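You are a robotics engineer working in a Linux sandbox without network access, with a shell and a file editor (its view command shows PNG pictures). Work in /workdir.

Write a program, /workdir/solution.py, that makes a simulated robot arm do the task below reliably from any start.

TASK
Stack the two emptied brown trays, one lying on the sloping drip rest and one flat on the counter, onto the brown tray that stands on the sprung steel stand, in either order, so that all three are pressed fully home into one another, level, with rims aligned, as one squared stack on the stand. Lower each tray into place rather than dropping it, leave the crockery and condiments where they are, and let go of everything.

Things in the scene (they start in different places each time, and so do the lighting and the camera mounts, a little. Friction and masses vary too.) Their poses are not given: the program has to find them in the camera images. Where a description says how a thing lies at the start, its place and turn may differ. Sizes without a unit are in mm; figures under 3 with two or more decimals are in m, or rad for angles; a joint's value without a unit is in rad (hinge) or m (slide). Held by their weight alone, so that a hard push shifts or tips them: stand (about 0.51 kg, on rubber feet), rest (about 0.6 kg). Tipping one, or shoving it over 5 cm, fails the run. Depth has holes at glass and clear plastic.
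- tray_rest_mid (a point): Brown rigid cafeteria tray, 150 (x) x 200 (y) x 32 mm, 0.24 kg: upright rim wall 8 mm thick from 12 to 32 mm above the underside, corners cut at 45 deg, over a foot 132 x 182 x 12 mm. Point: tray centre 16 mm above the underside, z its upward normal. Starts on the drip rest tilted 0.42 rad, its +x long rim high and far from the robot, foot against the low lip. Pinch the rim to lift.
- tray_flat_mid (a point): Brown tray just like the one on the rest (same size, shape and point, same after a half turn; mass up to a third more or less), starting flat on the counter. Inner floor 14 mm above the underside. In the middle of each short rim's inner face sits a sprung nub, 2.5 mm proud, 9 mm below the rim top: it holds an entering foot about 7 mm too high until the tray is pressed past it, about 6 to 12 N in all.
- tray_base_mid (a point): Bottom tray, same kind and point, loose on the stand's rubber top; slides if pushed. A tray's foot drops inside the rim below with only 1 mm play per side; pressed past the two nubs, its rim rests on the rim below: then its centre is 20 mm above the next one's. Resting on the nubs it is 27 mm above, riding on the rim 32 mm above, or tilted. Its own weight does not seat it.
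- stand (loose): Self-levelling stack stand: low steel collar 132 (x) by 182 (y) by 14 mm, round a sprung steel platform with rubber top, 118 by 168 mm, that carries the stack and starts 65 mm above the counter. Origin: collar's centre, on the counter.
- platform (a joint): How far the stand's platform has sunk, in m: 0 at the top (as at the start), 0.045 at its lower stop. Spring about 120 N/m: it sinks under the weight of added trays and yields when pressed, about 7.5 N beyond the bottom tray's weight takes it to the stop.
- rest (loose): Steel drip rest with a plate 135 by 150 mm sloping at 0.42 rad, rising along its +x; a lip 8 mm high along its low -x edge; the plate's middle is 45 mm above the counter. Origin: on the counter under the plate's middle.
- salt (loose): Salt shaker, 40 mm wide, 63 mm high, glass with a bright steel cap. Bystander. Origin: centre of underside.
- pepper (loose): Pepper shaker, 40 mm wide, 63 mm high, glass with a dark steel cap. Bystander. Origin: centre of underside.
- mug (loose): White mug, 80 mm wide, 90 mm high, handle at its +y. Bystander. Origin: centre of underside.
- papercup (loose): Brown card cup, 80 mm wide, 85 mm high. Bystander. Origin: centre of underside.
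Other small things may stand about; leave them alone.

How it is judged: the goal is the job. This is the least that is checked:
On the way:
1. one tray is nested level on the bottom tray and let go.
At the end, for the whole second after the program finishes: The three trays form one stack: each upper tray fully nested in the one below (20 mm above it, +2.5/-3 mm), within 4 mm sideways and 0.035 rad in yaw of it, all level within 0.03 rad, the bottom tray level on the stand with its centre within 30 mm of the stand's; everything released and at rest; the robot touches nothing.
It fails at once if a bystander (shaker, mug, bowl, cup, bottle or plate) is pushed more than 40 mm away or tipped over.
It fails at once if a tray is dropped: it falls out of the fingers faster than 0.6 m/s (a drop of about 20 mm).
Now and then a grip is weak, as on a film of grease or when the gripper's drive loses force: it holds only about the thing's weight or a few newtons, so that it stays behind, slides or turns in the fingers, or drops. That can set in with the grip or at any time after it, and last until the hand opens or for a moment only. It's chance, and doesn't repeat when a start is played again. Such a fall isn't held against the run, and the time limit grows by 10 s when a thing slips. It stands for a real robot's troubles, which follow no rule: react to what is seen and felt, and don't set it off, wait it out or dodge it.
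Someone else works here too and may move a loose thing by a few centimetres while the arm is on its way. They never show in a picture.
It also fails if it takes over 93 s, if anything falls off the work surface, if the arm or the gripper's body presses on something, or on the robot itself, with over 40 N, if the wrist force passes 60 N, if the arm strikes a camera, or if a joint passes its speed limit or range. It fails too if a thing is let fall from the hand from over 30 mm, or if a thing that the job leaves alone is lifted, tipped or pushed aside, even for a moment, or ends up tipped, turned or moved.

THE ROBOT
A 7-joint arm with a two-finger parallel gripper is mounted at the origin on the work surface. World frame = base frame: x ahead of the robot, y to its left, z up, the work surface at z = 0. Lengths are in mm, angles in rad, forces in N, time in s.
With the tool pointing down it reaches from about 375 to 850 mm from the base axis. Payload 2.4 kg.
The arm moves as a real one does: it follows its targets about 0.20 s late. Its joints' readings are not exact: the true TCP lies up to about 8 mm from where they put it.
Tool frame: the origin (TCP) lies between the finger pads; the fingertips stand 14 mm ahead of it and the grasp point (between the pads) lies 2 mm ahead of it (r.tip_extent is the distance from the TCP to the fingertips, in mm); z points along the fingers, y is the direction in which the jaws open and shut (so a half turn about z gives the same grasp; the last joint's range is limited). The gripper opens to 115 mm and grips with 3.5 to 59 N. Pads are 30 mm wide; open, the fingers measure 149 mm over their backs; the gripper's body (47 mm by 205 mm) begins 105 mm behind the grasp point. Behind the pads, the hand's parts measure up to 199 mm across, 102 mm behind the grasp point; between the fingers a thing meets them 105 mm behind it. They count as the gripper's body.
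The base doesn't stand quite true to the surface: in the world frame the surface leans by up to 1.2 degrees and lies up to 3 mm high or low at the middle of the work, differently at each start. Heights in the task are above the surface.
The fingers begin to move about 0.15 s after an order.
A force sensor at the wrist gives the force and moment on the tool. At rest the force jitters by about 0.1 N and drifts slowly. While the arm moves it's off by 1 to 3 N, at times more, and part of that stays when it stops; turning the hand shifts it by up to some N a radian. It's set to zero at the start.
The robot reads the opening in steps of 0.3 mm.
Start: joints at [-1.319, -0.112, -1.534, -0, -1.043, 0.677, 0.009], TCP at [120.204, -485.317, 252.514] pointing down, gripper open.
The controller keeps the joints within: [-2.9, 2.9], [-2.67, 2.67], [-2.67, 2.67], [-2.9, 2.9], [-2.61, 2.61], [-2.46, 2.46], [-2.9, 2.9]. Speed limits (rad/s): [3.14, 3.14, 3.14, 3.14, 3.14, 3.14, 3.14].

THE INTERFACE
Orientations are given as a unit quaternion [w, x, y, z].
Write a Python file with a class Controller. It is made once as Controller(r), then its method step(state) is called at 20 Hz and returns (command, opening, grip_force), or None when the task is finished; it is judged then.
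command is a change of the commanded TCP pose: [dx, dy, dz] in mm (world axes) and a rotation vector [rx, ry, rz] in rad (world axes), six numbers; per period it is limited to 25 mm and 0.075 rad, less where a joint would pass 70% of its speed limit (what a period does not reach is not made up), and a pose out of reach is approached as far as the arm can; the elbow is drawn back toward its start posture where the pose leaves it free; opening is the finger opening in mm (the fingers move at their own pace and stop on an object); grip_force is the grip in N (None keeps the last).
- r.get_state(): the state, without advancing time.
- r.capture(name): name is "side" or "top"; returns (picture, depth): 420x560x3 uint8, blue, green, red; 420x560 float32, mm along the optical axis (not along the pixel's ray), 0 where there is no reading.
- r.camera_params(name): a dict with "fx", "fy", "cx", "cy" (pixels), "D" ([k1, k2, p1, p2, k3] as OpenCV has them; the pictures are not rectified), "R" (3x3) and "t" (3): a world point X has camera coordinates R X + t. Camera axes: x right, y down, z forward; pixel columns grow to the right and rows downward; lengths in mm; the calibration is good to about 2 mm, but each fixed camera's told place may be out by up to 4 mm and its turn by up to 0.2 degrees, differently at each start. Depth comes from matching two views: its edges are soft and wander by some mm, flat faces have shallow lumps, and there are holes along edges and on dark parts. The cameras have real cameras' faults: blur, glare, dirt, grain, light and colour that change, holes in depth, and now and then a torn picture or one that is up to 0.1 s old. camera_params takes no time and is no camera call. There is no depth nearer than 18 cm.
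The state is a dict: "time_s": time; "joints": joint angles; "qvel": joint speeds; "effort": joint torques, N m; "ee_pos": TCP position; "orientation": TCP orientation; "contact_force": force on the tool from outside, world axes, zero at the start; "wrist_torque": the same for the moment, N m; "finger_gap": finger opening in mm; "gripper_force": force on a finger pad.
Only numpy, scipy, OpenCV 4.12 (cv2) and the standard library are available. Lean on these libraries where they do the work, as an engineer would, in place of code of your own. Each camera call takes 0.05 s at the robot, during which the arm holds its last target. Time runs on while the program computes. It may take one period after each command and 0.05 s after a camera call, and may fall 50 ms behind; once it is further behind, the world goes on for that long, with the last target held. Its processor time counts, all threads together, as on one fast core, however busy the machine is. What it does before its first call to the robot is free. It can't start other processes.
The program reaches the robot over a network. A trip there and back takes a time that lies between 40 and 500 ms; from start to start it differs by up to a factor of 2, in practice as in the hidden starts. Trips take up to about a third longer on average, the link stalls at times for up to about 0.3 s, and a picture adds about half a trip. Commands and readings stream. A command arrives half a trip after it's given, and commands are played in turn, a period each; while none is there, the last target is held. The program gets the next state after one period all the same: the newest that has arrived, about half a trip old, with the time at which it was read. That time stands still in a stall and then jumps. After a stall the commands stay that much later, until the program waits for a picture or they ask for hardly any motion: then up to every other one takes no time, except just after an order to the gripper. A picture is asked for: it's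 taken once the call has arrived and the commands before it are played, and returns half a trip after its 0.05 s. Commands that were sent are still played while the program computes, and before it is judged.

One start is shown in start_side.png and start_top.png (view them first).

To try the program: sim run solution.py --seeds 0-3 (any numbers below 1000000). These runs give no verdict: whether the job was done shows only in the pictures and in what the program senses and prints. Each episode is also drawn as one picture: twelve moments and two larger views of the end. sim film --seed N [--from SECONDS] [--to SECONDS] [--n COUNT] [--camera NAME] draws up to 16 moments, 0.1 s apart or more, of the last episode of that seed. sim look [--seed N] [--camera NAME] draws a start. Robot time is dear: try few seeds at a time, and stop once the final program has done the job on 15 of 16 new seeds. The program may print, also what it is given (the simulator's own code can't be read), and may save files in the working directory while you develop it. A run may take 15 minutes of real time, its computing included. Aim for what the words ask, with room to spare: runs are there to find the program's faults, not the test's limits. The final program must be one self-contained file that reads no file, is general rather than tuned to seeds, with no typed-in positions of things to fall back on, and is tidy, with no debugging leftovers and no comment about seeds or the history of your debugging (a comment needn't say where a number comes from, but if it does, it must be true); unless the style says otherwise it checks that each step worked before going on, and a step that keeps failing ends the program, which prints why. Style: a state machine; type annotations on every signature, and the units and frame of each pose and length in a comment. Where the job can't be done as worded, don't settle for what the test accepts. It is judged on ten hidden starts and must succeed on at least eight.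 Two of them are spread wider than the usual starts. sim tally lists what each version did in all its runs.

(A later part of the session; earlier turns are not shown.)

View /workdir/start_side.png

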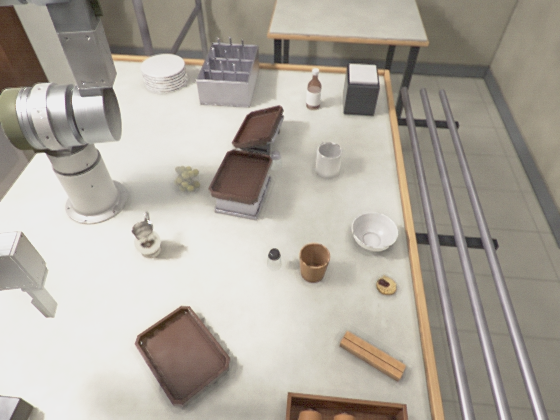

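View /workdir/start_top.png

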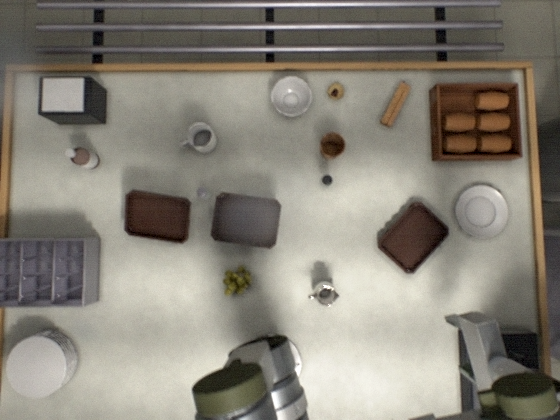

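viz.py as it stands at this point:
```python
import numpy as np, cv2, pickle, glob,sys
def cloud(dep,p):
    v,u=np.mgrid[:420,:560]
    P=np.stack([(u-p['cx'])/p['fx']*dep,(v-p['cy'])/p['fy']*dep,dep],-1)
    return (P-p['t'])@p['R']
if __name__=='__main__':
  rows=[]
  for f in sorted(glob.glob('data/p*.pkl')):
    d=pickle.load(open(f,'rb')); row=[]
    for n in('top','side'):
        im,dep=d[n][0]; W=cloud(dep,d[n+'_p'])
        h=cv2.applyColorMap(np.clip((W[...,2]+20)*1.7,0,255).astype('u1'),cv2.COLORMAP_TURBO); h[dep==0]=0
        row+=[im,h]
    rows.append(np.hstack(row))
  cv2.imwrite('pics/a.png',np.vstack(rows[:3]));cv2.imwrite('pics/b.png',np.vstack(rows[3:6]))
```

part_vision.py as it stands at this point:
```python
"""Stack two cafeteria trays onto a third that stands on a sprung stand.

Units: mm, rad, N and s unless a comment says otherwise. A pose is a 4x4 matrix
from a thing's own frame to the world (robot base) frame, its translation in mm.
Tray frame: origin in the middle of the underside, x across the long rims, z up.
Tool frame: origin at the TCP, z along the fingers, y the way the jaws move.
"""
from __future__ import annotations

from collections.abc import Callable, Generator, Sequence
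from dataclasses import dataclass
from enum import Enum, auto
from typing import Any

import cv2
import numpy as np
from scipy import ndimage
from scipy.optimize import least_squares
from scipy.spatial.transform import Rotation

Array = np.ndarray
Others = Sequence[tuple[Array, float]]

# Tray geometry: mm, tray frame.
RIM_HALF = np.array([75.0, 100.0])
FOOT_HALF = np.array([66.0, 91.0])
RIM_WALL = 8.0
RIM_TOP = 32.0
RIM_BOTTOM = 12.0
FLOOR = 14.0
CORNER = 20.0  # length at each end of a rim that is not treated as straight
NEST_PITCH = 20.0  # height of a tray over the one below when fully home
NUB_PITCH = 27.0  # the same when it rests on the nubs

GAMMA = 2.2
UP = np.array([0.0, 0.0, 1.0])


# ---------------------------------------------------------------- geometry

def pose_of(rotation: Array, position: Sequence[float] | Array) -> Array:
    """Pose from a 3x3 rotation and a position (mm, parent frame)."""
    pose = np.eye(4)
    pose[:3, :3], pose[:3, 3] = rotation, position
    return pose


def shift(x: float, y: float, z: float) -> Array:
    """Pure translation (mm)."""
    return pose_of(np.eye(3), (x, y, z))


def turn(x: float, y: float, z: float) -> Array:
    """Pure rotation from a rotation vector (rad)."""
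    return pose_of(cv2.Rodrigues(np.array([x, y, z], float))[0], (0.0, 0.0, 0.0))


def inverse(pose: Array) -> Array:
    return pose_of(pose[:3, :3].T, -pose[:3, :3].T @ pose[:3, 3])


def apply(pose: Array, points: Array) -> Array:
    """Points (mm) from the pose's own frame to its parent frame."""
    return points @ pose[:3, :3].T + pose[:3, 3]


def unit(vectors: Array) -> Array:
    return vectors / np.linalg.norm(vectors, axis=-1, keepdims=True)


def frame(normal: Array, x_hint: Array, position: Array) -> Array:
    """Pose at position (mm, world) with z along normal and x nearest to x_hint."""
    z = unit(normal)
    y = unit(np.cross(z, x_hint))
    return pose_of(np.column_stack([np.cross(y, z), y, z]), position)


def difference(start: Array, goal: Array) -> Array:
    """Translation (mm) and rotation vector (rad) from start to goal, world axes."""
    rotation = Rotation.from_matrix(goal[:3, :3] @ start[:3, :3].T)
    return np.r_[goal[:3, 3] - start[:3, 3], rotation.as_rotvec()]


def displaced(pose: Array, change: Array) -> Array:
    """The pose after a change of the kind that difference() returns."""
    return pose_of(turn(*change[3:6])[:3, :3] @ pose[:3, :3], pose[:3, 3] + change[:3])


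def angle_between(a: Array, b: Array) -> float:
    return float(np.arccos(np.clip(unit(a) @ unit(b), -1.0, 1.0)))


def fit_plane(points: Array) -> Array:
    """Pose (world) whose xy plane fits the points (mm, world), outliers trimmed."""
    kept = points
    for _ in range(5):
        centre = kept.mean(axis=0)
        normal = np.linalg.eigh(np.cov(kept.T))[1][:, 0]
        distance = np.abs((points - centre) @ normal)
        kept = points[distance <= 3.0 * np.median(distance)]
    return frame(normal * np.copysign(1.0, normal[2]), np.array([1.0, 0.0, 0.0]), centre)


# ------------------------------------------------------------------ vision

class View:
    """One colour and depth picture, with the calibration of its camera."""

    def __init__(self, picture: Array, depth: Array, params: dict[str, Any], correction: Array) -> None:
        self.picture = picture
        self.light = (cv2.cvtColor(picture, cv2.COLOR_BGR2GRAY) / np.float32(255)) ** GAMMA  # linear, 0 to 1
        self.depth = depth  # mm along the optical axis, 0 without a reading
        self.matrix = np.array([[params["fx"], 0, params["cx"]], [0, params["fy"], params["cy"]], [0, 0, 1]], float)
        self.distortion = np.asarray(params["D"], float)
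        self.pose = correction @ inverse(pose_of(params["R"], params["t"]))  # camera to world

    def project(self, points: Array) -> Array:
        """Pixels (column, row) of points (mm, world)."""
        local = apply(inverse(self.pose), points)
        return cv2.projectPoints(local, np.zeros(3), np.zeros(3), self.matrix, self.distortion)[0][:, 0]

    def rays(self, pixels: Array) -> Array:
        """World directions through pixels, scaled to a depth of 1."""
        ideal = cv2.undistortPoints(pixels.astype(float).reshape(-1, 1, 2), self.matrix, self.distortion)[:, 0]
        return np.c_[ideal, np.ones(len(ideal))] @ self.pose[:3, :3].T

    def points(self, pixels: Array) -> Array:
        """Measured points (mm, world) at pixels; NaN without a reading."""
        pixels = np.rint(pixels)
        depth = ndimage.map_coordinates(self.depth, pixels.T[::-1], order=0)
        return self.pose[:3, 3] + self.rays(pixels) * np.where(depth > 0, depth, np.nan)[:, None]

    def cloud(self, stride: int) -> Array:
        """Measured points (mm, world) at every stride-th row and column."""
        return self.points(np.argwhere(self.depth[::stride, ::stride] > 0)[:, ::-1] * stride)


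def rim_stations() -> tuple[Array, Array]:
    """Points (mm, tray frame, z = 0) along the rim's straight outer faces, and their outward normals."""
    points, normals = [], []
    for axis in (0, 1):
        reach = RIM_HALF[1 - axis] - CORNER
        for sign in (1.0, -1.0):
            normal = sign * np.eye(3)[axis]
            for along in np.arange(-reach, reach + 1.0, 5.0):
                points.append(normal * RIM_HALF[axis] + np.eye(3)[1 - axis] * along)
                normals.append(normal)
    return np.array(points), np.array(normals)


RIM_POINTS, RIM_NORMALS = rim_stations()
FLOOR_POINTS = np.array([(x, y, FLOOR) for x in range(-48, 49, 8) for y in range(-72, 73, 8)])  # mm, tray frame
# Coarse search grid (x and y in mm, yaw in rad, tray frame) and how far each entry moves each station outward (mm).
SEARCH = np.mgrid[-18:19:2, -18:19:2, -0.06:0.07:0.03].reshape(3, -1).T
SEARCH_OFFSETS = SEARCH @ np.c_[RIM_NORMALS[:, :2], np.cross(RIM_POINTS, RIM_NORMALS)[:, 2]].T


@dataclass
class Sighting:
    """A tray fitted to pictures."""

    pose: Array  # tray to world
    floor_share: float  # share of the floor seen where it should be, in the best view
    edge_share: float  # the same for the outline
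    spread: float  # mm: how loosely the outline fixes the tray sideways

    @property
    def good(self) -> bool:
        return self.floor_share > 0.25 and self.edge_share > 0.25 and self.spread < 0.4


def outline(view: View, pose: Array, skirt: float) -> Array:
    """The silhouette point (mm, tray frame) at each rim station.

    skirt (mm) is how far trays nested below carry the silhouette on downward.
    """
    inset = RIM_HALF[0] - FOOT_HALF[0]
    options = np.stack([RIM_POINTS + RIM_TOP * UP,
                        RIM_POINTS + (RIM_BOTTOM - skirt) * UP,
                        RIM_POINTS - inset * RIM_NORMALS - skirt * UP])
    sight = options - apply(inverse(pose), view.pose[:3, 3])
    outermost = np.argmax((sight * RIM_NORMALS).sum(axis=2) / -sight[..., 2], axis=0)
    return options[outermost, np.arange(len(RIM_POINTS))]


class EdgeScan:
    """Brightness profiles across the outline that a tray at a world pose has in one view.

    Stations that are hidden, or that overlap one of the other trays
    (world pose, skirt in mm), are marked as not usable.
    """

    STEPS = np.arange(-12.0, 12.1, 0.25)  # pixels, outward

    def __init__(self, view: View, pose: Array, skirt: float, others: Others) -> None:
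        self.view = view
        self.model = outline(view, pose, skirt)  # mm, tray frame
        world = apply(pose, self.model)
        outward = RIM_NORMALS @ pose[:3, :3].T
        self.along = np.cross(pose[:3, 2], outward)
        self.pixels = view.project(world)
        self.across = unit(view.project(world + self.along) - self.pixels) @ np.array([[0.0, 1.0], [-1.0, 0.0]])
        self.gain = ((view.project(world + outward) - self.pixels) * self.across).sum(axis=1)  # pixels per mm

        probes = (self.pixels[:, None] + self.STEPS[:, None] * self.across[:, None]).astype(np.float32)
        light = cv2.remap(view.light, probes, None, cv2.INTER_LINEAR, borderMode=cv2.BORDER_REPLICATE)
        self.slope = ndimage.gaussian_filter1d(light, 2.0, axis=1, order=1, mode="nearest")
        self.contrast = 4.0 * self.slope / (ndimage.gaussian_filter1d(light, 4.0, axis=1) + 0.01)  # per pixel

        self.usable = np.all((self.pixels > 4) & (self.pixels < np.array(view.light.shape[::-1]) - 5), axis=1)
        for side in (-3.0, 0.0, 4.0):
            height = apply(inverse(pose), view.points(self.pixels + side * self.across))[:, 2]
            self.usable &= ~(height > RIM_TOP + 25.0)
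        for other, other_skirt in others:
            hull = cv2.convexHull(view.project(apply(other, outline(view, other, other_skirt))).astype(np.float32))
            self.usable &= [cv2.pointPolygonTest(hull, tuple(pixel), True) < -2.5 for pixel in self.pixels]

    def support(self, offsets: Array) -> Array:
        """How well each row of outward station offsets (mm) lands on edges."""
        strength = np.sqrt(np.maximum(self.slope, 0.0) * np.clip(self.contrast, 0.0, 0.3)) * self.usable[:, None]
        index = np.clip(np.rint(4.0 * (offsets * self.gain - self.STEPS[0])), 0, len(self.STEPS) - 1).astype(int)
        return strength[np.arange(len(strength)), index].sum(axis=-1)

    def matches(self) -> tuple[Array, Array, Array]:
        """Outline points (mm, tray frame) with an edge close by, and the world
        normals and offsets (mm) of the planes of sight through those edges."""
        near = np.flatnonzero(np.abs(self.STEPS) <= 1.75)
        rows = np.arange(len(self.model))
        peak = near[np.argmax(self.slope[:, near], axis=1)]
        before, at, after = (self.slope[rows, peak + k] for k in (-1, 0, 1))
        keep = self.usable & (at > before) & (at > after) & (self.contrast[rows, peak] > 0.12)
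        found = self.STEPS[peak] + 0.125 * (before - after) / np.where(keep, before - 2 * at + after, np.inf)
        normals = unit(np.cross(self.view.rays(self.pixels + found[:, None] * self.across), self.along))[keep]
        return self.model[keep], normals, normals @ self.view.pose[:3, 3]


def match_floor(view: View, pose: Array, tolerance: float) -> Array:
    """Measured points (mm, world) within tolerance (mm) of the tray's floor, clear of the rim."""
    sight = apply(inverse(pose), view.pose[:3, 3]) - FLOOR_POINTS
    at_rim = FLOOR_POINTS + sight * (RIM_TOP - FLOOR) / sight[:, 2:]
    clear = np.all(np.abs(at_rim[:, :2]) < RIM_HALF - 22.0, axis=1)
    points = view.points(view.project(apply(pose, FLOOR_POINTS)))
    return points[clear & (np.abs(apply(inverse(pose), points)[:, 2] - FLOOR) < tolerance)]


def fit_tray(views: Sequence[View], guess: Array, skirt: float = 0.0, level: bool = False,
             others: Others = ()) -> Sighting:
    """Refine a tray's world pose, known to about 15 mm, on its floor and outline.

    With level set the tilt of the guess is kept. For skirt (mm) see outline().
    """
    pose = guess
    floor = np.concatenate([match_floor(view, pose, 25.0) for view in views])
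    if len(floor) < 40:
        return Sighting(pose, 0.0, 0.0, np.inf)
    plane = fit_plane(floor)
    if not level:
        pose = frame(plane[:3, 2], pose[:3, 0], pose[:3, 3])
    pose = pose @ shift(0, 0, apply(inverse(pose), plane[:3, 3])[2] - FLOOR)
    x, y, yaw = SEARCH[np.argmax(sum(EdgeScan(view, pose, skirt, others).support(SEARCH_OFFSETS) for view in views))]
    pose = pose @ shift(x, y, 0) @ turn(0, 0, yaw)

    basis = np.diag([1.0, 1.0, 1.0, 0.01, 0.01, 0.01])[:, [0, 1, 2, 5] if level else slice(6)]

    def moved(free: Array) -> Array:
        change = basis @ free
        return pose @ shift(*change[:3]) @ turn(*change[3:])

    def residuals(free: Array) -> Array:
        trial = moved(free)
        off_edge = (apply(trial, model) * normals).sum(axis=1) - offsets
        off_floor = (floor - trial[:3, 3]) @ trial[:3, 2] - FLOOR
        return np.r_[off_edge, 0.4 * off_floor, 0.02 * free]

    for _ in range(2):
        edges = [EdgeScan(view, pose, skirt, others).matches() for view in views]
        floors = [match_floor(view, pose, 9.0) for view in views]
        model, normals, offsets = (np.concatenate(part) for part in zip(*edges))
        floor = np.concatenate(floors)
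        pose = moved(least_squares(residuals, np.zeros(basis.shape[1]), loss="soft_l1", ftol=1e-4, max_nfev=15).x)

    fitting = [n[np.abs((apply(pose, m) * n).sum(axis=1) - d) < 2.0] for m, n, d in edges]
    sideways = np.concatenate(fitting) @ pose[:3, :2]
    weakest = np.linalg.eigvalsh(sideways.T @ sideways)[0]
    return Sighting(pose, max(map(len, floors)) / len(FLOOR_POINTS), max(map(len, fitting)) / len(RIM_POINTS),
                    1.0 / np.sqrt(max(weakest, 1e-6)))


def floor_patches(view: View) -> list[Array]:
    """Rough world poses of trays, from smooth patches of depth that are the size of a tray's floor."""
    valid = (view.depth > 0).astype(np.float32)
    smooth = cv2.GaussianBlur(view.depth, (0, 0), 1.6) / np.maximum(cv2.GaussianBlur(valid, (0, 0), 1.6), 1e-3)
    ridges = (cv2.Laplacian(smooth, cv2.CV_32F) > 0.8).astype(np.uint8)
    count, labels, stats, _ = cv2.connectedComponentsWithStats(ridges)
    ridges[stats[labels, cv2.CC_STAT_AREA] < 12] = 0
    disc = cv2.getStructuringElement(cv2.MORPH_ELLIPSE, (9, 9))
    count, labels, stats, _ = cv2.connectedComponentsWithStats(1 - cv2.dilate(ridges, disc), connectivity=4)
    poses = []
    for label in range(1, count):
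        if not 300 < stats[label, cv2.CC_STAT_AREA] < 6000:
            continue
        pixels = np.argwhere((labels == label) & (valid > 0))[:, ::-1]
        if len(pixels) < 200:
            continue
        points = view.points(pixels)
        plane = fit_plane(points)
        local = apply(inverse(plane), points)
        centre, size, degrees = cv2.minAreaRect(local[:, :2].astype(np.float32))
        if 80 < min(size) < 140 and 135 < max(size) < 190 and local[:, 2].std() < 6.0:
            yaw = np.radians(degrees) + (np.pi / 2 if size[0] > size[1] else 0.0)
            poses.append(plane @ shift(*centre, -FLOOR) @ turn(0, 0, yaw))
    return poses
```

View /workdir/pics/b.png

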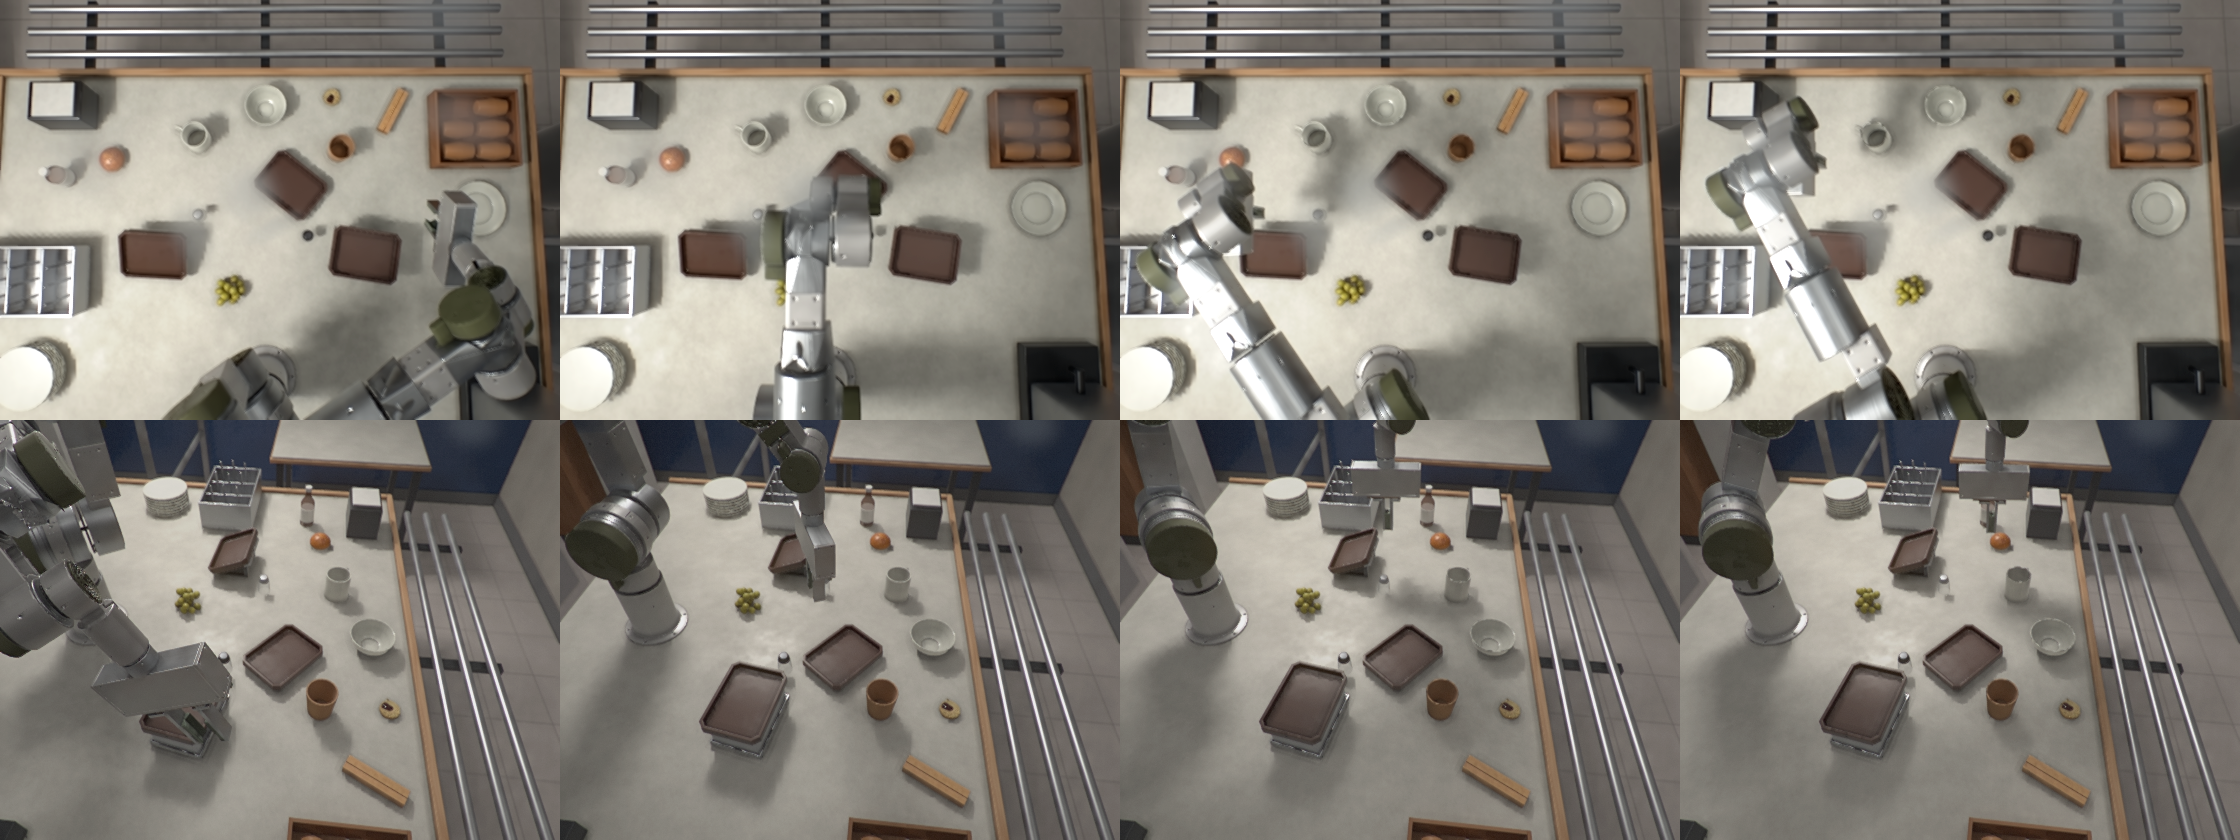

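```bash
cd /workdir; python3 - <<'E'
s=open('part_vision.py').read()
s+='''

def rim_share(views: Sequence[View], pose: Array) -> float:
    """Of the rim that a tray at this world pose would show in depth, the share that is there."""
    there = missing = 0
    for view in views:
        crest = [RIM_POINTS - inward * RIM_NORMALS + (RIM_TOP - 3.0) * UP for inward in (-1.0, 2.0, 5.0, 8.0, 11.0)]
        height = np.fmax.reduce([apply(inverse(pose), view.points(view.project(apply(pose, line))))[:, 2]
                                 for line in crest])
        there += np.count_nonzero(np.abs(height - RIM_TOP) <= 11.0)
        missing += np.count_nonzero(height < RIM_TOP - 11.0)
    return there / max(there + missing, 20)


def find_trays(view: View) -> list[Array]:
    """World poses of all upright trays in plain view."""
    sightings = (fit_tray([view], patch) for patch in floor_patches(view))
    return [seen.pose for seen in sightings if seen.good and rim_share([view], seen.pose) > 0.7]
'''
open('part_vision.py','w').write(s)
E
cat > t3.py <<'E'
from part_vision import *
import pickle,glob
for f in sorted(glob.glob('data/p*.pkl')):
    d=pickle.load(open(f,'rb'))
    V={n:[View(*x,d[n+'_p'],np.eye(4)) for x in d[n]] for n in('top','side')}
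    for p in find_trays(V['top'][0]):
        q=fit_tray([V['side'][0]],p,level=True).pose
        print([['%.2f'%rim_share([V[n][1]],a@shift(*s,0)) for s in((0,0),(4,4),(15,0),(0,15),(0,30))] for n,a in(('top',p),('side',q))])
E
python3 t3.py
cat > part_ctrl.py <<'E'


# ---------------------------------------------------------------- planning

TIP = 14.0  # mm from the TCP to the fingertips, along tool z
TIP_GAP = 2.0  # mm between fingertip and tray floor in a pinch
FINGER = np.array([15.0, 17.0])  # mm, tool frame: a finger's half width (x) and its thickness (y)
BODY_HALF = np.array([24.0, 103.0])  # mm, tool frame x and y
BODY_FRONT = -95.0  # mm, tool frame z
PINCH_OPENING = 44.0  # mm
PRESS_OPENING = 36.0  # mm
REACH = (385.0, 830.0)  # mm from the base axis
ROLL_LIMIT = 2.75  # rad: usable range of the last joint, either way
REST_SLOPE = 0.42  # rad
PLATFORM_TOP = 65.0  # mm above the counter at the start
PLATFORM_STOP = 20.0  # mm above the counter when pressed right down
PLATFORM_SPRING = 0.12  # N/mm


def pinch(flipped: bool) -> Array:
    """Tool pose in the tray frame for a pinch on the middle of the -x long rim."""
    position = shift(RIM_WALL / 2 - RIM_HALF[0], 0, FLOOR + TIP_GAP + TIP)
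    return position @ turn(0, 0, -np.pi / 2 if flipped else np.pi / 2) @ turn(np.pi, 0, 0)


def half_turns(pose: Array) -> tuple[Array, Array]:
    """The two world poses that describe the same tray."""
    return pose, pose @ turn(0, 0, np.pi)


def turned_like(pose: Array, reference: Array) -> Array:
    """Of a tray's two world poses, the one whose x axis is nearer the reference's."""
    return max(half_turns(pose), key=lambda option: option[:3, 0] @ reference[:3, 0])


def azimuth(vector: Array) -> float:
    return float(np.arctan2(vector[1], vector[0]))


def wrapped(angle: float) -> float:
    return (angle + np.pi) % (2 * np.pi) - np.pi


def apart(a: Array, b: Array) -> float:
    """Horizontal distance (mm) between two world poses."""
    return float(np.linalg.norm(a[:2, 3] - b[:2, 3]))


def segment_distance(points: Array, start: Array, end: Array) -> Array:
    """Distance (mm) from each point to a line segment in the same frame."""
    span = end - start
    share = np.clip((points - start) @ span / max(span @ span, 1e-9), 0.0, 1.0)
    return np.linalg.norm(points - start - share[:, None] * span, axis=1)


def outside_tray(points: Array, tray: Array) -> Array:
    """The points (mm, world) that are not over or under the tray at this world pose."""
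    return points[np.any(np.abs(apply(inverse(tray), points)[:, :2]) > RIM_HALF + 11.0, axis=1)]


def hand_clearance(obstacles: Array, tool: Array) -> float:
    """Distance (mm) from the open hand at this world pose to obstacle points (mm, world), ignoring a few strays."""
    local = apply(inverse(tool), obstacles)
    local[:, :2] = np.abs(local[:, :2])
    fingers = np.linalg.norm(np.maximum(local - [FINGER[0], PINCH_OPENING / 2 + FINGER[1], TIP], 0.0), axis=1)
    body = np.linalg.norm(np.maximum(local - [*BODY_HALF, BODY_FRONT], 0.0), axis=1)
    return float(np.partition(np.minimum(fingers, body), 4)[4])


def entering(side: float, slide: float, depth: float, lean: float) -> Array:
    """Pose, in the frame of the tray below, of a tray that leads with a corner of its foot.

    The corner is the one at +x and side * y. It lies slide (mm) beyond its nested place
    in both directions and depth (mm) under the rim top; lean is 1 for full tilt, 0 for level.
    """
    x, y = FOOT_HALF[0], side * FOOT_HALF[1]
    tilt = turn(-0.048 * side * lean, 0.066 * lean, 0)
    return shift(x + slide, y + side * slide, RIM_TOP - depth) @ tilt @ shift(-x, -y, 0)


# ------------------------------------------------------------------ motion

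PERIOD = 0.05  # s
GRIP_FORCE = 55.0  # N
Motion = Generator[Array, None, None]  # yields one pose change (mm, rad, world axes) per period


class Arm:
    """The robot's latest readings, its commanded pose, and motions built on them."""

    def __init__(self, state: dict[str, Any]) -> None:
        self.history: deque[dict[str, Any]] = deque(maxlen=5)
        self.read(state)
        self.target = self.tool  # commanded tool pose, world
        self.opening = PINCH_OPENING  # mm
        self.roll_offset = state["joints"][6] - azimuth(self.tool[:, 3]) + azimuth(self.tool[:, 0])  # rad

    def read(self, state: dict[str, Any]) -> None:
        if not self.history or state["time_s"] > self.time:
            self.history.append(state)
        self.time = float(state["time_s"])
        self.gap = float(state["finger_gap"])  # mm
        self.force = np.asarray(state["contact_force"], float)  # N, world axes
        self.tool = pose_of(Rotation.from_quat(np.roll(state["orientation"], -1)).as_matrix(), state["ee_pos"])

    def mean(self, key: str) -> Array:
        """A reading averaged over the last few periods."""
        return np.mean([state[key] for state in self.history], axis=0)

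    def swing(self, key: str) -> float:
        """How much a reading has varied over the last few periods."""
        return float(np.max(np.ptp([state[key] for state in self.history], axis=0)))

    def roll_at(self, tool: Array) -> float:
        """Approximate angle (rad) of the last joint at a downward world pose of the tool."""
        return wrapped(self.roll_offset + azimuth(tool[:, 3]) - azimuth(tool[:, 0]))

    def step_to(self, target: Array) -> Array:
        """The command that takes the commanded pose to a nearby world pose."""
        change, self.target = difference(self.target, target), target
        return change

    def wait(self, seconds: float) -> Motion:
        until = self.time + seconds
        for _ in range(round(seconds / PERIOD)):
            yield np.zeros(6)
        while self.time < until - PERIOD:
            yield np.zeros(6)

    def glide(self, waypoints: Sequence[Array], speed: float, pivot: Array | None = None, ramp: float = 0.4) -> Motion:
        """Move through world poses at up to speed (mm/s), rounding corners over ramp (s).

        The waypoints are those of the pivot (a pose in the tool frame), or else of the tool.
        """
        pivot = np.eye(4) if pivot is None else pivot
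        poses = np.array([self.target @ pivot, *waypoints])
        rolls = [self.roll_at(pose @ inverse(pivot)) for pose in poses]
        times = [0.0]
        for start, end, roll in zip(poses, poses[1:], np.diff(rolls)):
            change = difference(start, end)
            times.append(times[-1] + max(np.linalg.norm(change[:3]) / speed, np.linalg.norm(change[3:]) / 1.2,
                                         abs(roll) / 1.7, 1e-3))
        window = np.hanning(round(ramp / PERIOD) + 2)[1:-1]
        clock = np.clip(np.arange(2 - len(window), times[-1] / PERIOD + len(window)) * PERIOD, 0.0, times[-1])
        track = [clock] + [np.interp(clock, times, poses[:, axis, 3]) for axis in range(3)]
        track = np.array([np.convolve(row, window / window.sum(), "valid") for row in track])
        rotations = Slerp(times, Rotation.from_matrix(poses[:, :3, :3]))(np.clip(track[0], 0.0, times[-1]))
        for rotation, position in zip(rotations.as_matrix(), track[1:].T):
            yield self.step_to(pose_of(rotation, position) @ inverse(pivot))

    def route(self, start: Array, end: Array, pivot: Array | None = None) -> list[Array]:
        """Waypoints (world) from start to end that keep the last joint in range and the tool away from the base."""
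        to_tool = np.eye(4) if pivot is None else inverse(pivot)
        first, last = start @ to_tool, end @ to_tool
        yaw = azimuth(last[:, 3]) - azimuth(first[:, 3]) - self.roll_at(last) + self.roll_at(first)
        change = difference(start, displaced(end, np.r_[np.zeros(5), -yaw]))
        nearest = min(REACH[0], np.linalg.norm(first[:2, 3]), np.linalg.norm(last[:2, 3]))
        waypoints = []
        for share in np.linspace(0.0, 1.0, 9):
            pose = displaced(displaced(start, share * change), np.r_[np.zeros(5), share * yaw])
            radial = (pose @ to_tool)[:2, 3]
            waypoints.append(shift(*(unit(radial) * max(nearest - np.linalg.norm(radial), 0.0)), 0) @ pose)
        return waypoints

    def settle(self) -> Motion:
        """Wait in free air until the arm is still, then take its pose as the commanded one."""
        yield from self.wait(0.4)
        until = self.time + 1.0
        while self.swing("ee_pos") > 0.4 and self.time < until:
            yield np.zeros(6)
        self.target = self.tool

    def push(self, direction: Array, travel: float, limit: float, zero: Array) -> Generator[Array, None, bool]:
        """Creep along a world direction until the force against it exceeds zero (N, world) by limit (N).

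        Returns False if that has not happened after travel (mm).
        """
        while travel > 0.0:
            load = (zero - self.force) @ direction
            if load > limit:
                return True
            stride = PERIOD * np.interp(load, (6.0, 18.0), (9.0, 3.0))  # mm
            travel -= stride
            stamp = self.time
            yield self.step_to(shift(*(stride * direction)) @ self.target)
            while self.time == stamp:
                yield np.zeros(6)
        return False


# ------------------------------------------------------------------- scene

class Scene:
    """What the cameras show. The side camera is shifted to agree with the top one at the stack."""

    def __init__(self, robot: Any) -> None:
        self.robot = robot
        self.corrections = {"top": np.eye(4), "side": np.eye(4)}  # world to world
        self.counter = np.eye(4)  # world pose whose xy plane is the counter
        self.obstacles = np.zeros((0, 3))  # mm, world: points on what stands on the counter

    def view(self, name: str) -> View:
        return View(*self.robot.capture(name), self.robot.camera_params(name), self.corrections[name])

    def views(self) -> list[View]:
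        return [self.view("top"), self.view("side")]

    def height(self, points: Array) -> Array:
        """Height (mm) of world points above the counter."""
        return (points - self.counter[:3, 3]) @ self.counter[:3, 2]

    def tilt(self, tray: Array) -> float:
        """Tilt (rad) of a world pose against the counter."""
        return angle_between(tray[:3, 2], self.counter[:3, 2])

    def levelled(self, tray: Array) -> Array:
        """The world pose turned parallel to the counter."""
        return frame(self.counter[:3, 2], tray[:3, 0], tray[:3, 3])

    def scan(self) -> list[Array]:
        """Map counter and obstacles from above and return the world poses of the trays in view."""
        views = [self.view("top"), self.view("top")]
        cloud = views[0].cloud(2)
        radius = np.linalg.norm(cloud[:, :2], axis=1)
        cloud = cloud[(cloud[:, 0] > 0.0) & (radius > 200.0) & (radius < 900.0)]
        self.counter = fit_plane(cloud[np.abs(cloud[:, 2]) < 30.0][::4])
        height = self.height(cloud)
        # Depth smears between the arm and the counter, so pixels beside the arm do not count.
        columns, rows = np.rint(views[0].project(cloud)).astype(int).T
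        arm = np.zeros(views[0].depth.shape, np.uint8)
        arm[rows, columns] = height > 210.0
        self.obstacles = cloud[(height > 12.0) & (cv2.dilate(arm, np.ones((13, 13), np.uint8))[rows, columns] == 0)]
        return [self.squared(views, tray) for tray in max(map(find_trays, views), key=len)]

    def squared(self, views: Sequence[View], tray: Array) -> Array:
        """Refit a tray's world pose with the tilt of the counter or of the rest, if it is close to either."""
        up = self.counter[:3, 2]
        downhill = self.levelled(tray)[:3, 0] * -np.sign(tray[:3, 0] @ up)
        for normal in (up, np.cos(REST_SLOPE) * up + np.sin(REST_SLOPE) * downhill):
            if angle_between(normal, tray[:3, 2]) < 0.06:
                return fit_tray(views, frame(normal, tray[:3, 0], tray[:3, 3]), level=True).pose
        return tray

    def measure_stack(self, guess: Array, skirt: float) -> Array:
        """World pose of the stack's top tray; also aligns the side camera there. For skirt (mm) see outline()."""
        top, side = ([self.view(name), self.view(name)] for name in ("top", "side"))
        stack = fit_tray(top, self.levelled(guess), skirt, level=True).pose
        from_side = fit_tray(side, stack, skirt, level=True)
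        offset = difference(from_side.pose, stack)
        dbg("stack", stack[:3, 3], self.height(stack[:3, 3]), azimuth(stack[:, 0]), "side", offset, from_side.good)
        if from_side.good and np.linalg.norm(offset[:3]) < 20.0:
            self.corrections["side"] = shift(*offset[:3]) @ self.corrections["side"]
        return stack

    def highest(self, start: Array, end: Array, radius: float) -> float:
        """World z (mm) of the top of what stands within radius (mm) of the line between two world poses."""
        near = self.obstacles[segment_distance(self.obstacles[:, :2], start[:2, 3], end[:2, 3]) < radius, 2]
        return float(np.sort(near)[-3]) if len(near) >= 3 else float(self.counter[2, 3])

    def sight_margin(self, position: Array, trays: Sequence[Array]) -> float:
        """Least distance (mm) from the arm, its TCP at position (mm, world), to a camera's line of sight to a tray."""
        wrist = position + 420.0 * UP
        arm = np.r_[np.linspace(position, wrist, 6), np.linspace(wrist, wrist * UP, 6)]
        cameras = [-params["t"] @ params["R"] for params in map(self.robot.camera_params, self.corrections)]
        return min(segment_distance(arm, camera, tray[:3, 3]).min() for camera in cameras for tray in trays)


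# ----------------------------------------------------------- state machine

class State(Enum):
    SURVEY = auto()
    REACH = auto()
    GRASP = auto()
    LIFT = auto()
    FIND_STACK = auto()
    CARRY = auto()
    INSERT = auto()
    PRESS = auto()
    SET_DOWN = auto()
    WITHDRAW = auto()
    DONE = auto()


class GiveUp(Exception):
    """The job cannot be finished; the message says why."""


Step = Generator[Array, None, State]  # a Motion that ends by naming the next state


class Controller:
    """Runs one method per state; each yields commands and returns the next state."""

    def __init__(self, r: Any) -> None:
        cv2.setNumThreads(1)
        self.robot = r
        self.arm = Arm(r.get_state())
        self.scene = Scene(r)
        self.nested = 1  # trays that are fully home on the stand, the bottom one included
        self.stack: Array | None = None  # world pose of the stack's top tray
        self.loose: list[Array] = []  # world poses of the trays still to be stacked
        self.tray = np.eye(4)  # world pose of the tray to pick up, pinched rim at -x
        self.grasp = np.eye(4)  # planned tool pose in that tray's frame
        self.held = np.eye(4)  # pose of the held tray, where the cameras see it, in the tool frame
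        self.failures: Counter[str] = Counter()
        self.commands = self.run()

    def step(self, state: dict[str, Any]) -> tuple[Array, float, float] | None:
        self.arm.read(state)
        command = next(self.commands, None)
        return None if command is None else (command, self.arm.opening, GRIP_FORCE)

    def run(self) -> Motion:
        handlers: dict[State, Callable[[], Step]] = {
            State.SURVEY: self.survey, State.REACH: self.reach, State.GRASP: self.grip, State.LIFT: self.lift,
            State.FIND_STACK: self.find_stack, State.CARRY: self.carry, State.INSERT: self.insert,
            State.PRESS: self.press, State.WITHDRAW: self.withdraw,
        }
        state = State.SURVEY
        try:
            while state is not State.DONE:
                dbg(self.arm.time, state.name)
                state = yield from handlers[state]()
            self.report("done: three trays nested on the stand")
        except GiveUp as reason:
            self.report(f"giving up: {reason}")

    def report(self, message: str) -> None:
        print(f"{self.arm.time:5.1f} s  {message}")

    def retry(self, problem: str, state: State) -> State:
        """Note a failed step and go to the state that mends it, unless it keeps failing."""
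        self.failures[problem] += 1
        if self.failures[problem] > 3:
            raise GiveUp(f"{problem}, again and again")
        self.report(problem)
        return state

    @property
    def skirt(self) -> float:
        """How far (mm) the stack reaches below its top tray's underside."""
        return NEST_PITCH * (self.nested - 1)

    def survey(self) -> Step:
        """Locate the stack and the loose trays."""
        yield from self.arm.settle()
        trays = self.scene.scan()
        for t in trays: dbg("tray", t[:3, 3], self.scene.height(t[:3, 3]), self.scene.tilt(t), azimuth(t[:, 0]))
        raised = [tray for tray in trays if self.scene.tilt(tray) < 0.2 and self.scene.height(tray[:3, 3]) > 45.0]
        if len(raised) != 1 or len(trays) != 4 - self.nested:
            return self.retry("the trays are not all in view", State.SURVEY)
        old = self.stack
        self.stack = self.scene.measure_stack(raised[0], self.skirt)
        if old is not None: dbg("PUSHED", difference(np.eye(4), inverse(old) @ turned_like(self.stack, old)))
        self.loose = [tray for tray in trays if tray is not raised[0]]
        return State.REACH if self.loose else State.DONE

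    def plan_cost(self, tray: Array, grasp: Array, stack: Array) -> float:
        """Cost, roughly in seconds, of taking a tray to the stack (world poses) by a grasp (tray frame)."""
        pick, place = tray @ grasp, stack @ grasp
        rolls = [self.arm.roll_at(pose) for pose in (self.arm.tool, pick, place)]
        radii = np.linalg.norm([pick[:2, 3], place[:2, 3]], axis=1)
        cost = 0.3 * abs(rolls[1] - rolls[0]) + 0.6 * abs(rolls[2] - rolls[1])
        cost += 300.0 * max(max(map(abs, rolls[1:])) - ROLL_LIMIT, 0.0)
        cost += 0.5 * np.abs(radii - np.clip(radii, *REACH)).sum()
        cost += max(25.0 - hand_clearance(outside_tray(self.scene.obstacles, tray), pick), 0.0) ** 2 / 10.0
        cost += 20.0 * (tray[2, 0] > 0.2)  # a sloping tray is best taken by its high rim
        cost += 2.0 * (stack[:2, 0] @ stack[:2, 3] < 0.0)  # over the far rim the arm hides the tray from above
        return cost

    def travel(self, goal: Array) -> Motion:
        """Take the empty hand to a world pose, over whatever stands on the way."""
        start = self.arm.target
        level = self.scene.highest(start, goal, 120.0) + TIP + 40.0
        ends = [shift(0, 0, max(level - pose[2, 3], 0.0)) @ pose for pose in (start, goal)]
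        yield from self.arm.glide([*self.arm.route(*ends), goal], 380.0)

    def reach(self) -> Step:
        """Choose a tray and a grasp, hover over its rim and check that it is still there."""
        nearest = min(self.loose, key=lambda tray: apart(tray, self.stack))
        options = product(half_turns(nearest), (pinch(False), pinch(True)), half_turns(self.stack))
        self.tray, self.grasp, self.stack = min(options, key=lambda option: self.plan_cost(*option))
        dbg("plan", self.plan_cost(self.tray, self.grasp, self.stack), hand_clearance(outside_tray(self.scene.obstacles, self.tray), self.tray @ self.grasp), self.stack[0, 0])
        self.arm.opening = PINCH_OPENING
        yield from self.travel(self.tray @ shift(0, 0, 50.0) @ self.grasp)
        yield from self.arm.settle()
        share = rim_share(self.scene.views(), self.tray)
        dbg("rim", share)
        if share < 0.85:
            return self.retry("the tray has been moved", State.WITHDRAW)
        return State.GRASP

    def grip(self) -> Step:
        """Straddle the rim, find the tray's floor by touch, and pinch."""
        arm = self.arm
        # On a slope, aim uphill so that closing draws the tray off the lip instead of into it.
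        aim = self.tray @ shift(10.0 * self.tray[2, 0], 0, 0)
        normal = aim[:3, 2]
        zero = arm.mean("contact_force")
        yield from arm.glide([aim @ shift(0, 0, z) @ self.grasp for z in (40.0, 10.0)], 70.0, ramp=0.25)
        yield from arm.wait(0.25)
        touched = yield from arm.push(-normal, 30.0, 3.0, zero)
        error = (arm.tool[:3, 3] - (aim @ self.grasp)[:3, 3]) @ normal + TIP_GAP  # mm
        dbg("touch", touched, error, arm.force - zero)
        if not touched or error > 14.0:
            return self.retry("the fingers did not find the tray's floor", State.WITHDRAW)
        yield arm.step_to(aim @ shift(0, 0, error) @ self.grasp)
        yield from arm.wait(0.15)
        arm.opening = 0.0
        yield from arm.wait(0.8)
        dbg("gap", arm.gap, arm.mean("gripper_force"))
        if abs(arm.gap - RIM_WALL) > 3.0:
            return self.retry("the fingers did not close on the rim", State.WITHDRAW)
        self.held = inverse(shift(0, 0, error) @ self.grasp)
        return State.LIFT

    def lift(self) -> Step:
        start = self.arm.target @ self.held
        yield from self.arm.glide([start @ shift(0, 0, 15.0), shift(0, 0, 20) @ start @ shift(0, 0, 15.0)], 60.0, self.held)
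        return State.CARRY

    def haul(self, goal: Array) -> Motion:
        """Take the held tray to a level world pose, or above it if something is in the way."""
        start = self.arm.target @ self.held
        level = self.scene.highest(start, goal, 150.0) + 30.0
        ends = [shift(0, 0, max(level - pose[2, 3], 0.0)) @ self.scene.levelled(pose) for pose in (start, goal)]
        yield from self.arm.glide([ends[0]], 150.0, self.held)
        yield from self.arm.glide(self.arm.route(*ends, self.held), 300.0, self.held, 0.6)
        yield from self.arm.settle()

    def lookout(self, trays: Sequence[Array], margin: float) -> Array:
        """The nearest world pose of the tool that keeps the arm margin (mm) off the cameras' lines to the trays."""
        here = azimuth(self.arm.target[:, 3])
        spots = [np.array([430.0 * np.cos(a), 430.0 * np.sin(a), 260.0]) for a in np.linspace(-1.35, 1.35, 28)]
        spot = min(spots, key=lambda p: abs(azimuth(p) - here) + max(margin - self.scene.sight_margin(p, trays), 0.0))
        return frame(-UP, (turn(0, 0, azimuth(spot) - here) @ self.arm.target)[:3, 0], spot)

    def find_stack(self) -> Step:
        """Hold the tray aside and locate the stack afresh."""
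        yield from self.haul(self.lookout([self.stack], 260.0) @ self.held)
        near = [tray for tray in self.scene.scan() if apart(tray, self.stack) < 100.0]
        if not near:
            return self.retry("the stack is not in view", State.FIND_STACK)
        self.stack = self.scene.measure_stack(turned_like(near[0], self.stack), self.skirt)
        return State.CARRY

    def carry(self) -> Step:
        """Bring the tray next to the stack, where the cameras see both, and measure how it is held."""
        yield from self.haul(shift(30.0, 90.0, RIM_TOP + 50.0) @ self.stack)
        views = self.scene.views() + self.scene.views()
        share = rim_share(views, self.stack)
        dbg("stack rim", share)
        if share < 0.85:
            return self.retry("the stack has been moved", State.FIND_STACK)
        self.arm.read(self.robot.get_state())
        self.arm.target = self.arm.tool
        guess = self.arm.tool @ self.held
        others = [(self.stack, self.skirt)]
        free = fit_tray(views, guess, others=others)
        seen = fit_tray(views, guess, level=True, others=others)
        for q in (free, seen): dbg("held", difference(np.eye(4), inverse(guess) @ q.pose), q.floor_share, q.edge_share, q.spread, rim_share(views, q.pose))
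        KEEP.append((views, guess, seen.pose, others))
        if not seen.good:
            raise GiveUp("lost")
        self.held = inverse(self.arm.tool) @ seen.pose
        return State.INSERT

    def insert(self) -> Step:
        """Dip a corner of the foot inside the rim, slide it into the rim's corner, level off and let go."""
        arm, stack = self.arm, self.stack
        side = 1.0 if self.nested == 1 else -1.0
        above = stack @ entering(side, -6.0, -10.0, 1.0)
        yield from arm.glide([shift(0, 0, max((arm.target @ self.held)[2, 3] - above[2, 3] - 15.0, 0.0)) @ above, above], 150.0, self.held)
        yield from arm.wait(0.3)
        dbg(arm.time, "dip")
        yield from arm.glide([stack @ entering(side, -6.0, 14.0, 1.0)], 35.0, self.held)
        yield from arm.glide([stack @ entering(side, 4.0, 14.0, 1.0)], 16.0, self.held)
        yield from arm.wait(0.2)
        dbg(arm.time, "level")
        yield from arm.glide([stack @ entering(side, 3.5, 14.0, 0.0)], 12.0, self.held)
        yield from arm.glide([stack @ entering(side, 3.0, 24.0, 0.0)], 30.0, self.held)
        yield from arm.wait(0.3)
        dbg(arm.time, "open")
        arm.opening = PRESS_OPENING
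        yield from arm.wait(0.6)
        return State.PRESS

    def press(self) -> Step:
        """Press the middle of the tray's floor until the platform is at its stop, and check the height reached."""
        arm = self.arm
        normal = self.stack[:3, 2]
        placed = arm.target @ self.held
        hand = shift(RIM_HALF[0] - RIM_WALL / 2, 0, -TIP_GAP) @ inverse(self.held)  # tray frame, tips on the floor
        home = placed @ shift(0, 0, PLATFORM_STOP + NEST_PITCH * self.nested - self.scene.height(placed[:3, 3]))
        clear = placed @ shift(0, 0, 40.0)
        yield from arm.glide([clear @ inverse(self.held)], 120.0, ramp=0.25)
        yield from arm.glide([clear @ hand, placed @ shift(0, 0, 20.0) @ hand], 150.0, ramp=0.3)
        yield from arm.wait(0.4)
        zero = arm.mean("contact_force")
        yield from arm.glide([home @ shift(0, 0, 14.0) @ hand], 45.0, ramp=0.25)
        pressed = yield from arm.push(-normal, 30.0, 20.0, zero)
        yield from arm.wait(0.25)
        proud = (arm.tool[:3, 3] - (home @ hand)[:3, 3]) @ normal
        dbg("PRESS", pressed, proud, arm.force - zero)
        yield from arm.glide([placed @ shift(0, 0, 10.0) @ hand], 60.0, ramp=0.25)
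        self.nested += 1
        self.loose = [tray for tray in self.loose if apart(tray, self.tray) > 1.0]
        return State.WITHDRAW

    def withdraw(self) -> Step:
        """Open the hand, back off along the fingers and clear the cameras' view."""
        if self.arm.opening < PRESS_OPENING:
            self.arm.opening = PINCH_OPENING
            yield from self.arm.wait(0.6)
        yield from self.arm.glide([self.arm.target @ shift(0, 0, -40.0)], 150.0, ramp=0.25)
        yield from self.travel(self.lookout([self.stack, *self.loose], 190.0))
        return State.SURVEY
E
sed -i 's/^from collections.abc/from collections import Counter, deque\nfrom collections.abc/; s/^from typing/from itertools import product\nfrom typing/; s/import Rotation$/import Rotation, Slerp/' part_vision.py
cat > part_dev.py <<'E'

import pickle
np.set_printoptions(precision=3,suppress=True,linewidth=200)
KEEP=[];MSG=[]
def dbg(*a):
    MSG.append(a);print(*[round(float(x),3) if isinstance(x,(float,np.floating)) else x for x in a])
class Rec:
    def __init__(s,r): s.r=r;s.pics=[]
    def get_state(s): return s.r.get_state()
    def camera_params(s,n): return s.r.camera_params(n)
    def capture(s,n):
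        x=s.r.capture(n);s.pics.append((s.t,n,x));return x
Base=Controller
class Controller(Base):
    def __init__(s,r):
        s.rec=Rec(r);s.log=[];super().__init__(s.rec)
    def step(s,st):
        s.rec.t=st['time_s']
        try: c=super().step(st)
        except Exception:
            import traceback;print(traceback.format_exc());c=None
        s.log.append((st,s.arm.target,s.arm.opening))
        name='/workdir/data/r%d'%(abs(s.rec.camera_params('top')['t'][0])*1000)
        if len(s.log)%20==0:
            with open(name+'.part','wb' if len(s.log)==20 else 'ab') as f: pickle.dump(s.log[-20:],f)
        if len(s.log)==1: print(name)
        if c is None:
            pickle.dump(dict(log=s.log,pics=s.rec.pics,msg=MSG,keep=[([v.__dict__ for v in k[0]],)+k[1:] for k in KEEP],par={n:s.rec.camera_params(n) for n in('top','side')}),open(name+'.pkl','wb'))
        return c
E
cat part_vision.py part_ctrl.py part_dev.py > dev.py; time sim run dev.py --seeds 0-1
```

```text
[['0.99', '0.98', '0.53', '0.62', '0.55'], ['1.00', '1.00', '0.54', '0.76', '0.57']]
[['0.96', '0.92', '0.38', '0.55', '0.49'], ['0.90', '0.87', '0.40', '0.68', '0.46']]
[['1.00', '1.00', '0.51', '0.57', '0.53'], ['1.00', '1.00', '0.51', '0.62', '0.54']]
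[['1.00', '1.00', '0.47', '0.68', '0.51'], ['1.00', '0.99', '0.84', '0.97', '0.65']]
[['0.96', '0.90', '0.38', '0.52', '0.47'], ['1.00', '1.00', '0.47', '0.89', '0.54']]
[['1.00', '1.00', '0.46', '0.66', '0.53'], ['1.00', '1.00', '0.45', '0.58', '0.52']]
[['0.99', '0.99', '0.39', '0.59', '0.52'], ['1.00', '1.00', '0.43', '0.67', '0.54']]
[['0.96', '0.92', '0.45', '0.54', '0.48'], ['0.96', '0.95', '0.50', '0.71', '0.55']]
[['0.99', '0.98', '0.41', '0.57', '0.53'], ['0.99', '0.98', '0.62', '0.63', '0.54']]
[['0.99', '1.00', '0.47', '0.58', '0.51'], ['1.00', '1.00', '0.55', '0.65', '0.53']]
[['0.96', '0.96', '0.41', '0.54', '0.49'], ['1.00', '1.00', '0.40', '0.64', '0.53']]
[['1.00', '1.00', '0.43', '0.62', '0.54'], ['1.00', '0.98', '0.67', '0.64', '0.54']]
[['1.00', '0.97', '0.46', '0.57', '0.53'], ['1.00', '1.00', '0.78', '0.79', '0.54']]
[['1.00', '0.99', '0.40', '0.62', '0.54'], ['0.99', '0.98', '0.54', '0.71', '0.54']]
[['0.93', '0.91', '0.44', '0.51', '0.46'], ['1.00', '1.00', '0.40', '0.64', '0.52']]
[['0.99', '0.98', '0.41', '0.84', '0.55'], ['1.00', '1.00', '0.69', '1.00', '0.75']]
[['0.94', '0.93', '0.40', '0.54', '0.47'], ['1.00', '0.94', '0.45', '0.87', '0.55']]
[['1.00', '0.99', '0.48', '0.60', '0.54'], ['1.00', '1.00', '0.46', '0.69', '0.53']]
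seed 0: stopped at 23.82 s: the force at the wrist passed 60 N (23.82 s, 0.29 s of it while the program computed)
  peaks (forces smoothed over 0.04 s; joint_speed as a share of its limit): {'wrist_N': 61.62, 'joint_speed': 0.41}
  printed:
    0.0 SURVEY
    /workdir/data/r33600
    tray [589.825 -80.86    1.843] -0.754 0.0 2.455
    tray [ 375.061 -295.431   65.066] 64.986 0.0 2.974
    tray [385.723 335.414  52.367] 44.677 0.42 3.066
    stack [ 375.152 -295.306   65.507] 65.425 2.973 side [ 5.205  1.941  0.544 -0.     0.    -0.003] True
    0.875 REACH
    plan 1.005 115.036 0.986
    rim 1.0
    5.292 GRASP
    touch True -2.902 [-0.374  0.363  4.788]
    gap 7.749 77.321
    9.683 LIFT
    10.633 CARRY
    stack rim 0.995
    held [ 9.118 -7.497 -0.144 -0.01  -0.009 -0.003] 0.874 0.554 0.161 0.962
    held [ 8.871 -7.396 -0.243 -0.    -0.    -0.003] 0.874 0.554 0.161 0.984
    14.225 INSERT
    15.75 dip
    18.242 level
    20.342 open
    20.95 PRESS
seed 1: stopped at 23.83 s: the force at the wrist passed 60 N (23.83 s, 0.29 s of it while the program computed)
  peaks (forces smoothed over 0.04 s; joint_speed as a share of its limit): {'wrist_N': 60.97, 'joint_speed': 0.35}
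  printed:
    0.0 SURVEY
    /workdir/data/r12482
    tray [ 560.354 -368.667   38.948] 45.129 0.42 3.002
    tray [539.87  291.671  61.05 ] 65.186 0.0 0.154
    tray [415.535  60.855  -2.721] -0.176 0.0 1.491
    stack [539.895 291.657  61.297] 65.433 0.152 side [-3.872  8.276  0.926  0.    -0.     0.001] True
    0.983 REACH
    plan 1.055 33.097 0.988
    rim 0.976
    5.225 GRASP
    touch True 2.735 [ 0.035 -0.039  3.524]
    gap 7.749 56.665
    8.925 LIFT
    9.867 CARRY
    stack rim 0.963
    held [ 4.15   8.048  4.949 -0.015  0.006 -0.011] 0.834 0.536 0.196 0.993
    held [ 4.429  7.919  4.762 -0.    -0.    -0.009] 0.834 0.545 0.192 0.997
    14.15 INSERT
    15.758 dip
    18.25 level
    20.358 open
    20.958 PRESS
seed 0 drawn, picture: /workdir/pics/film_9_0.png
seed 1 drawn, picture: /workdir/pics/film_9_1.png
2 run

real	0m28.929s
user	0m0.029s
sys	0m0.000s
```

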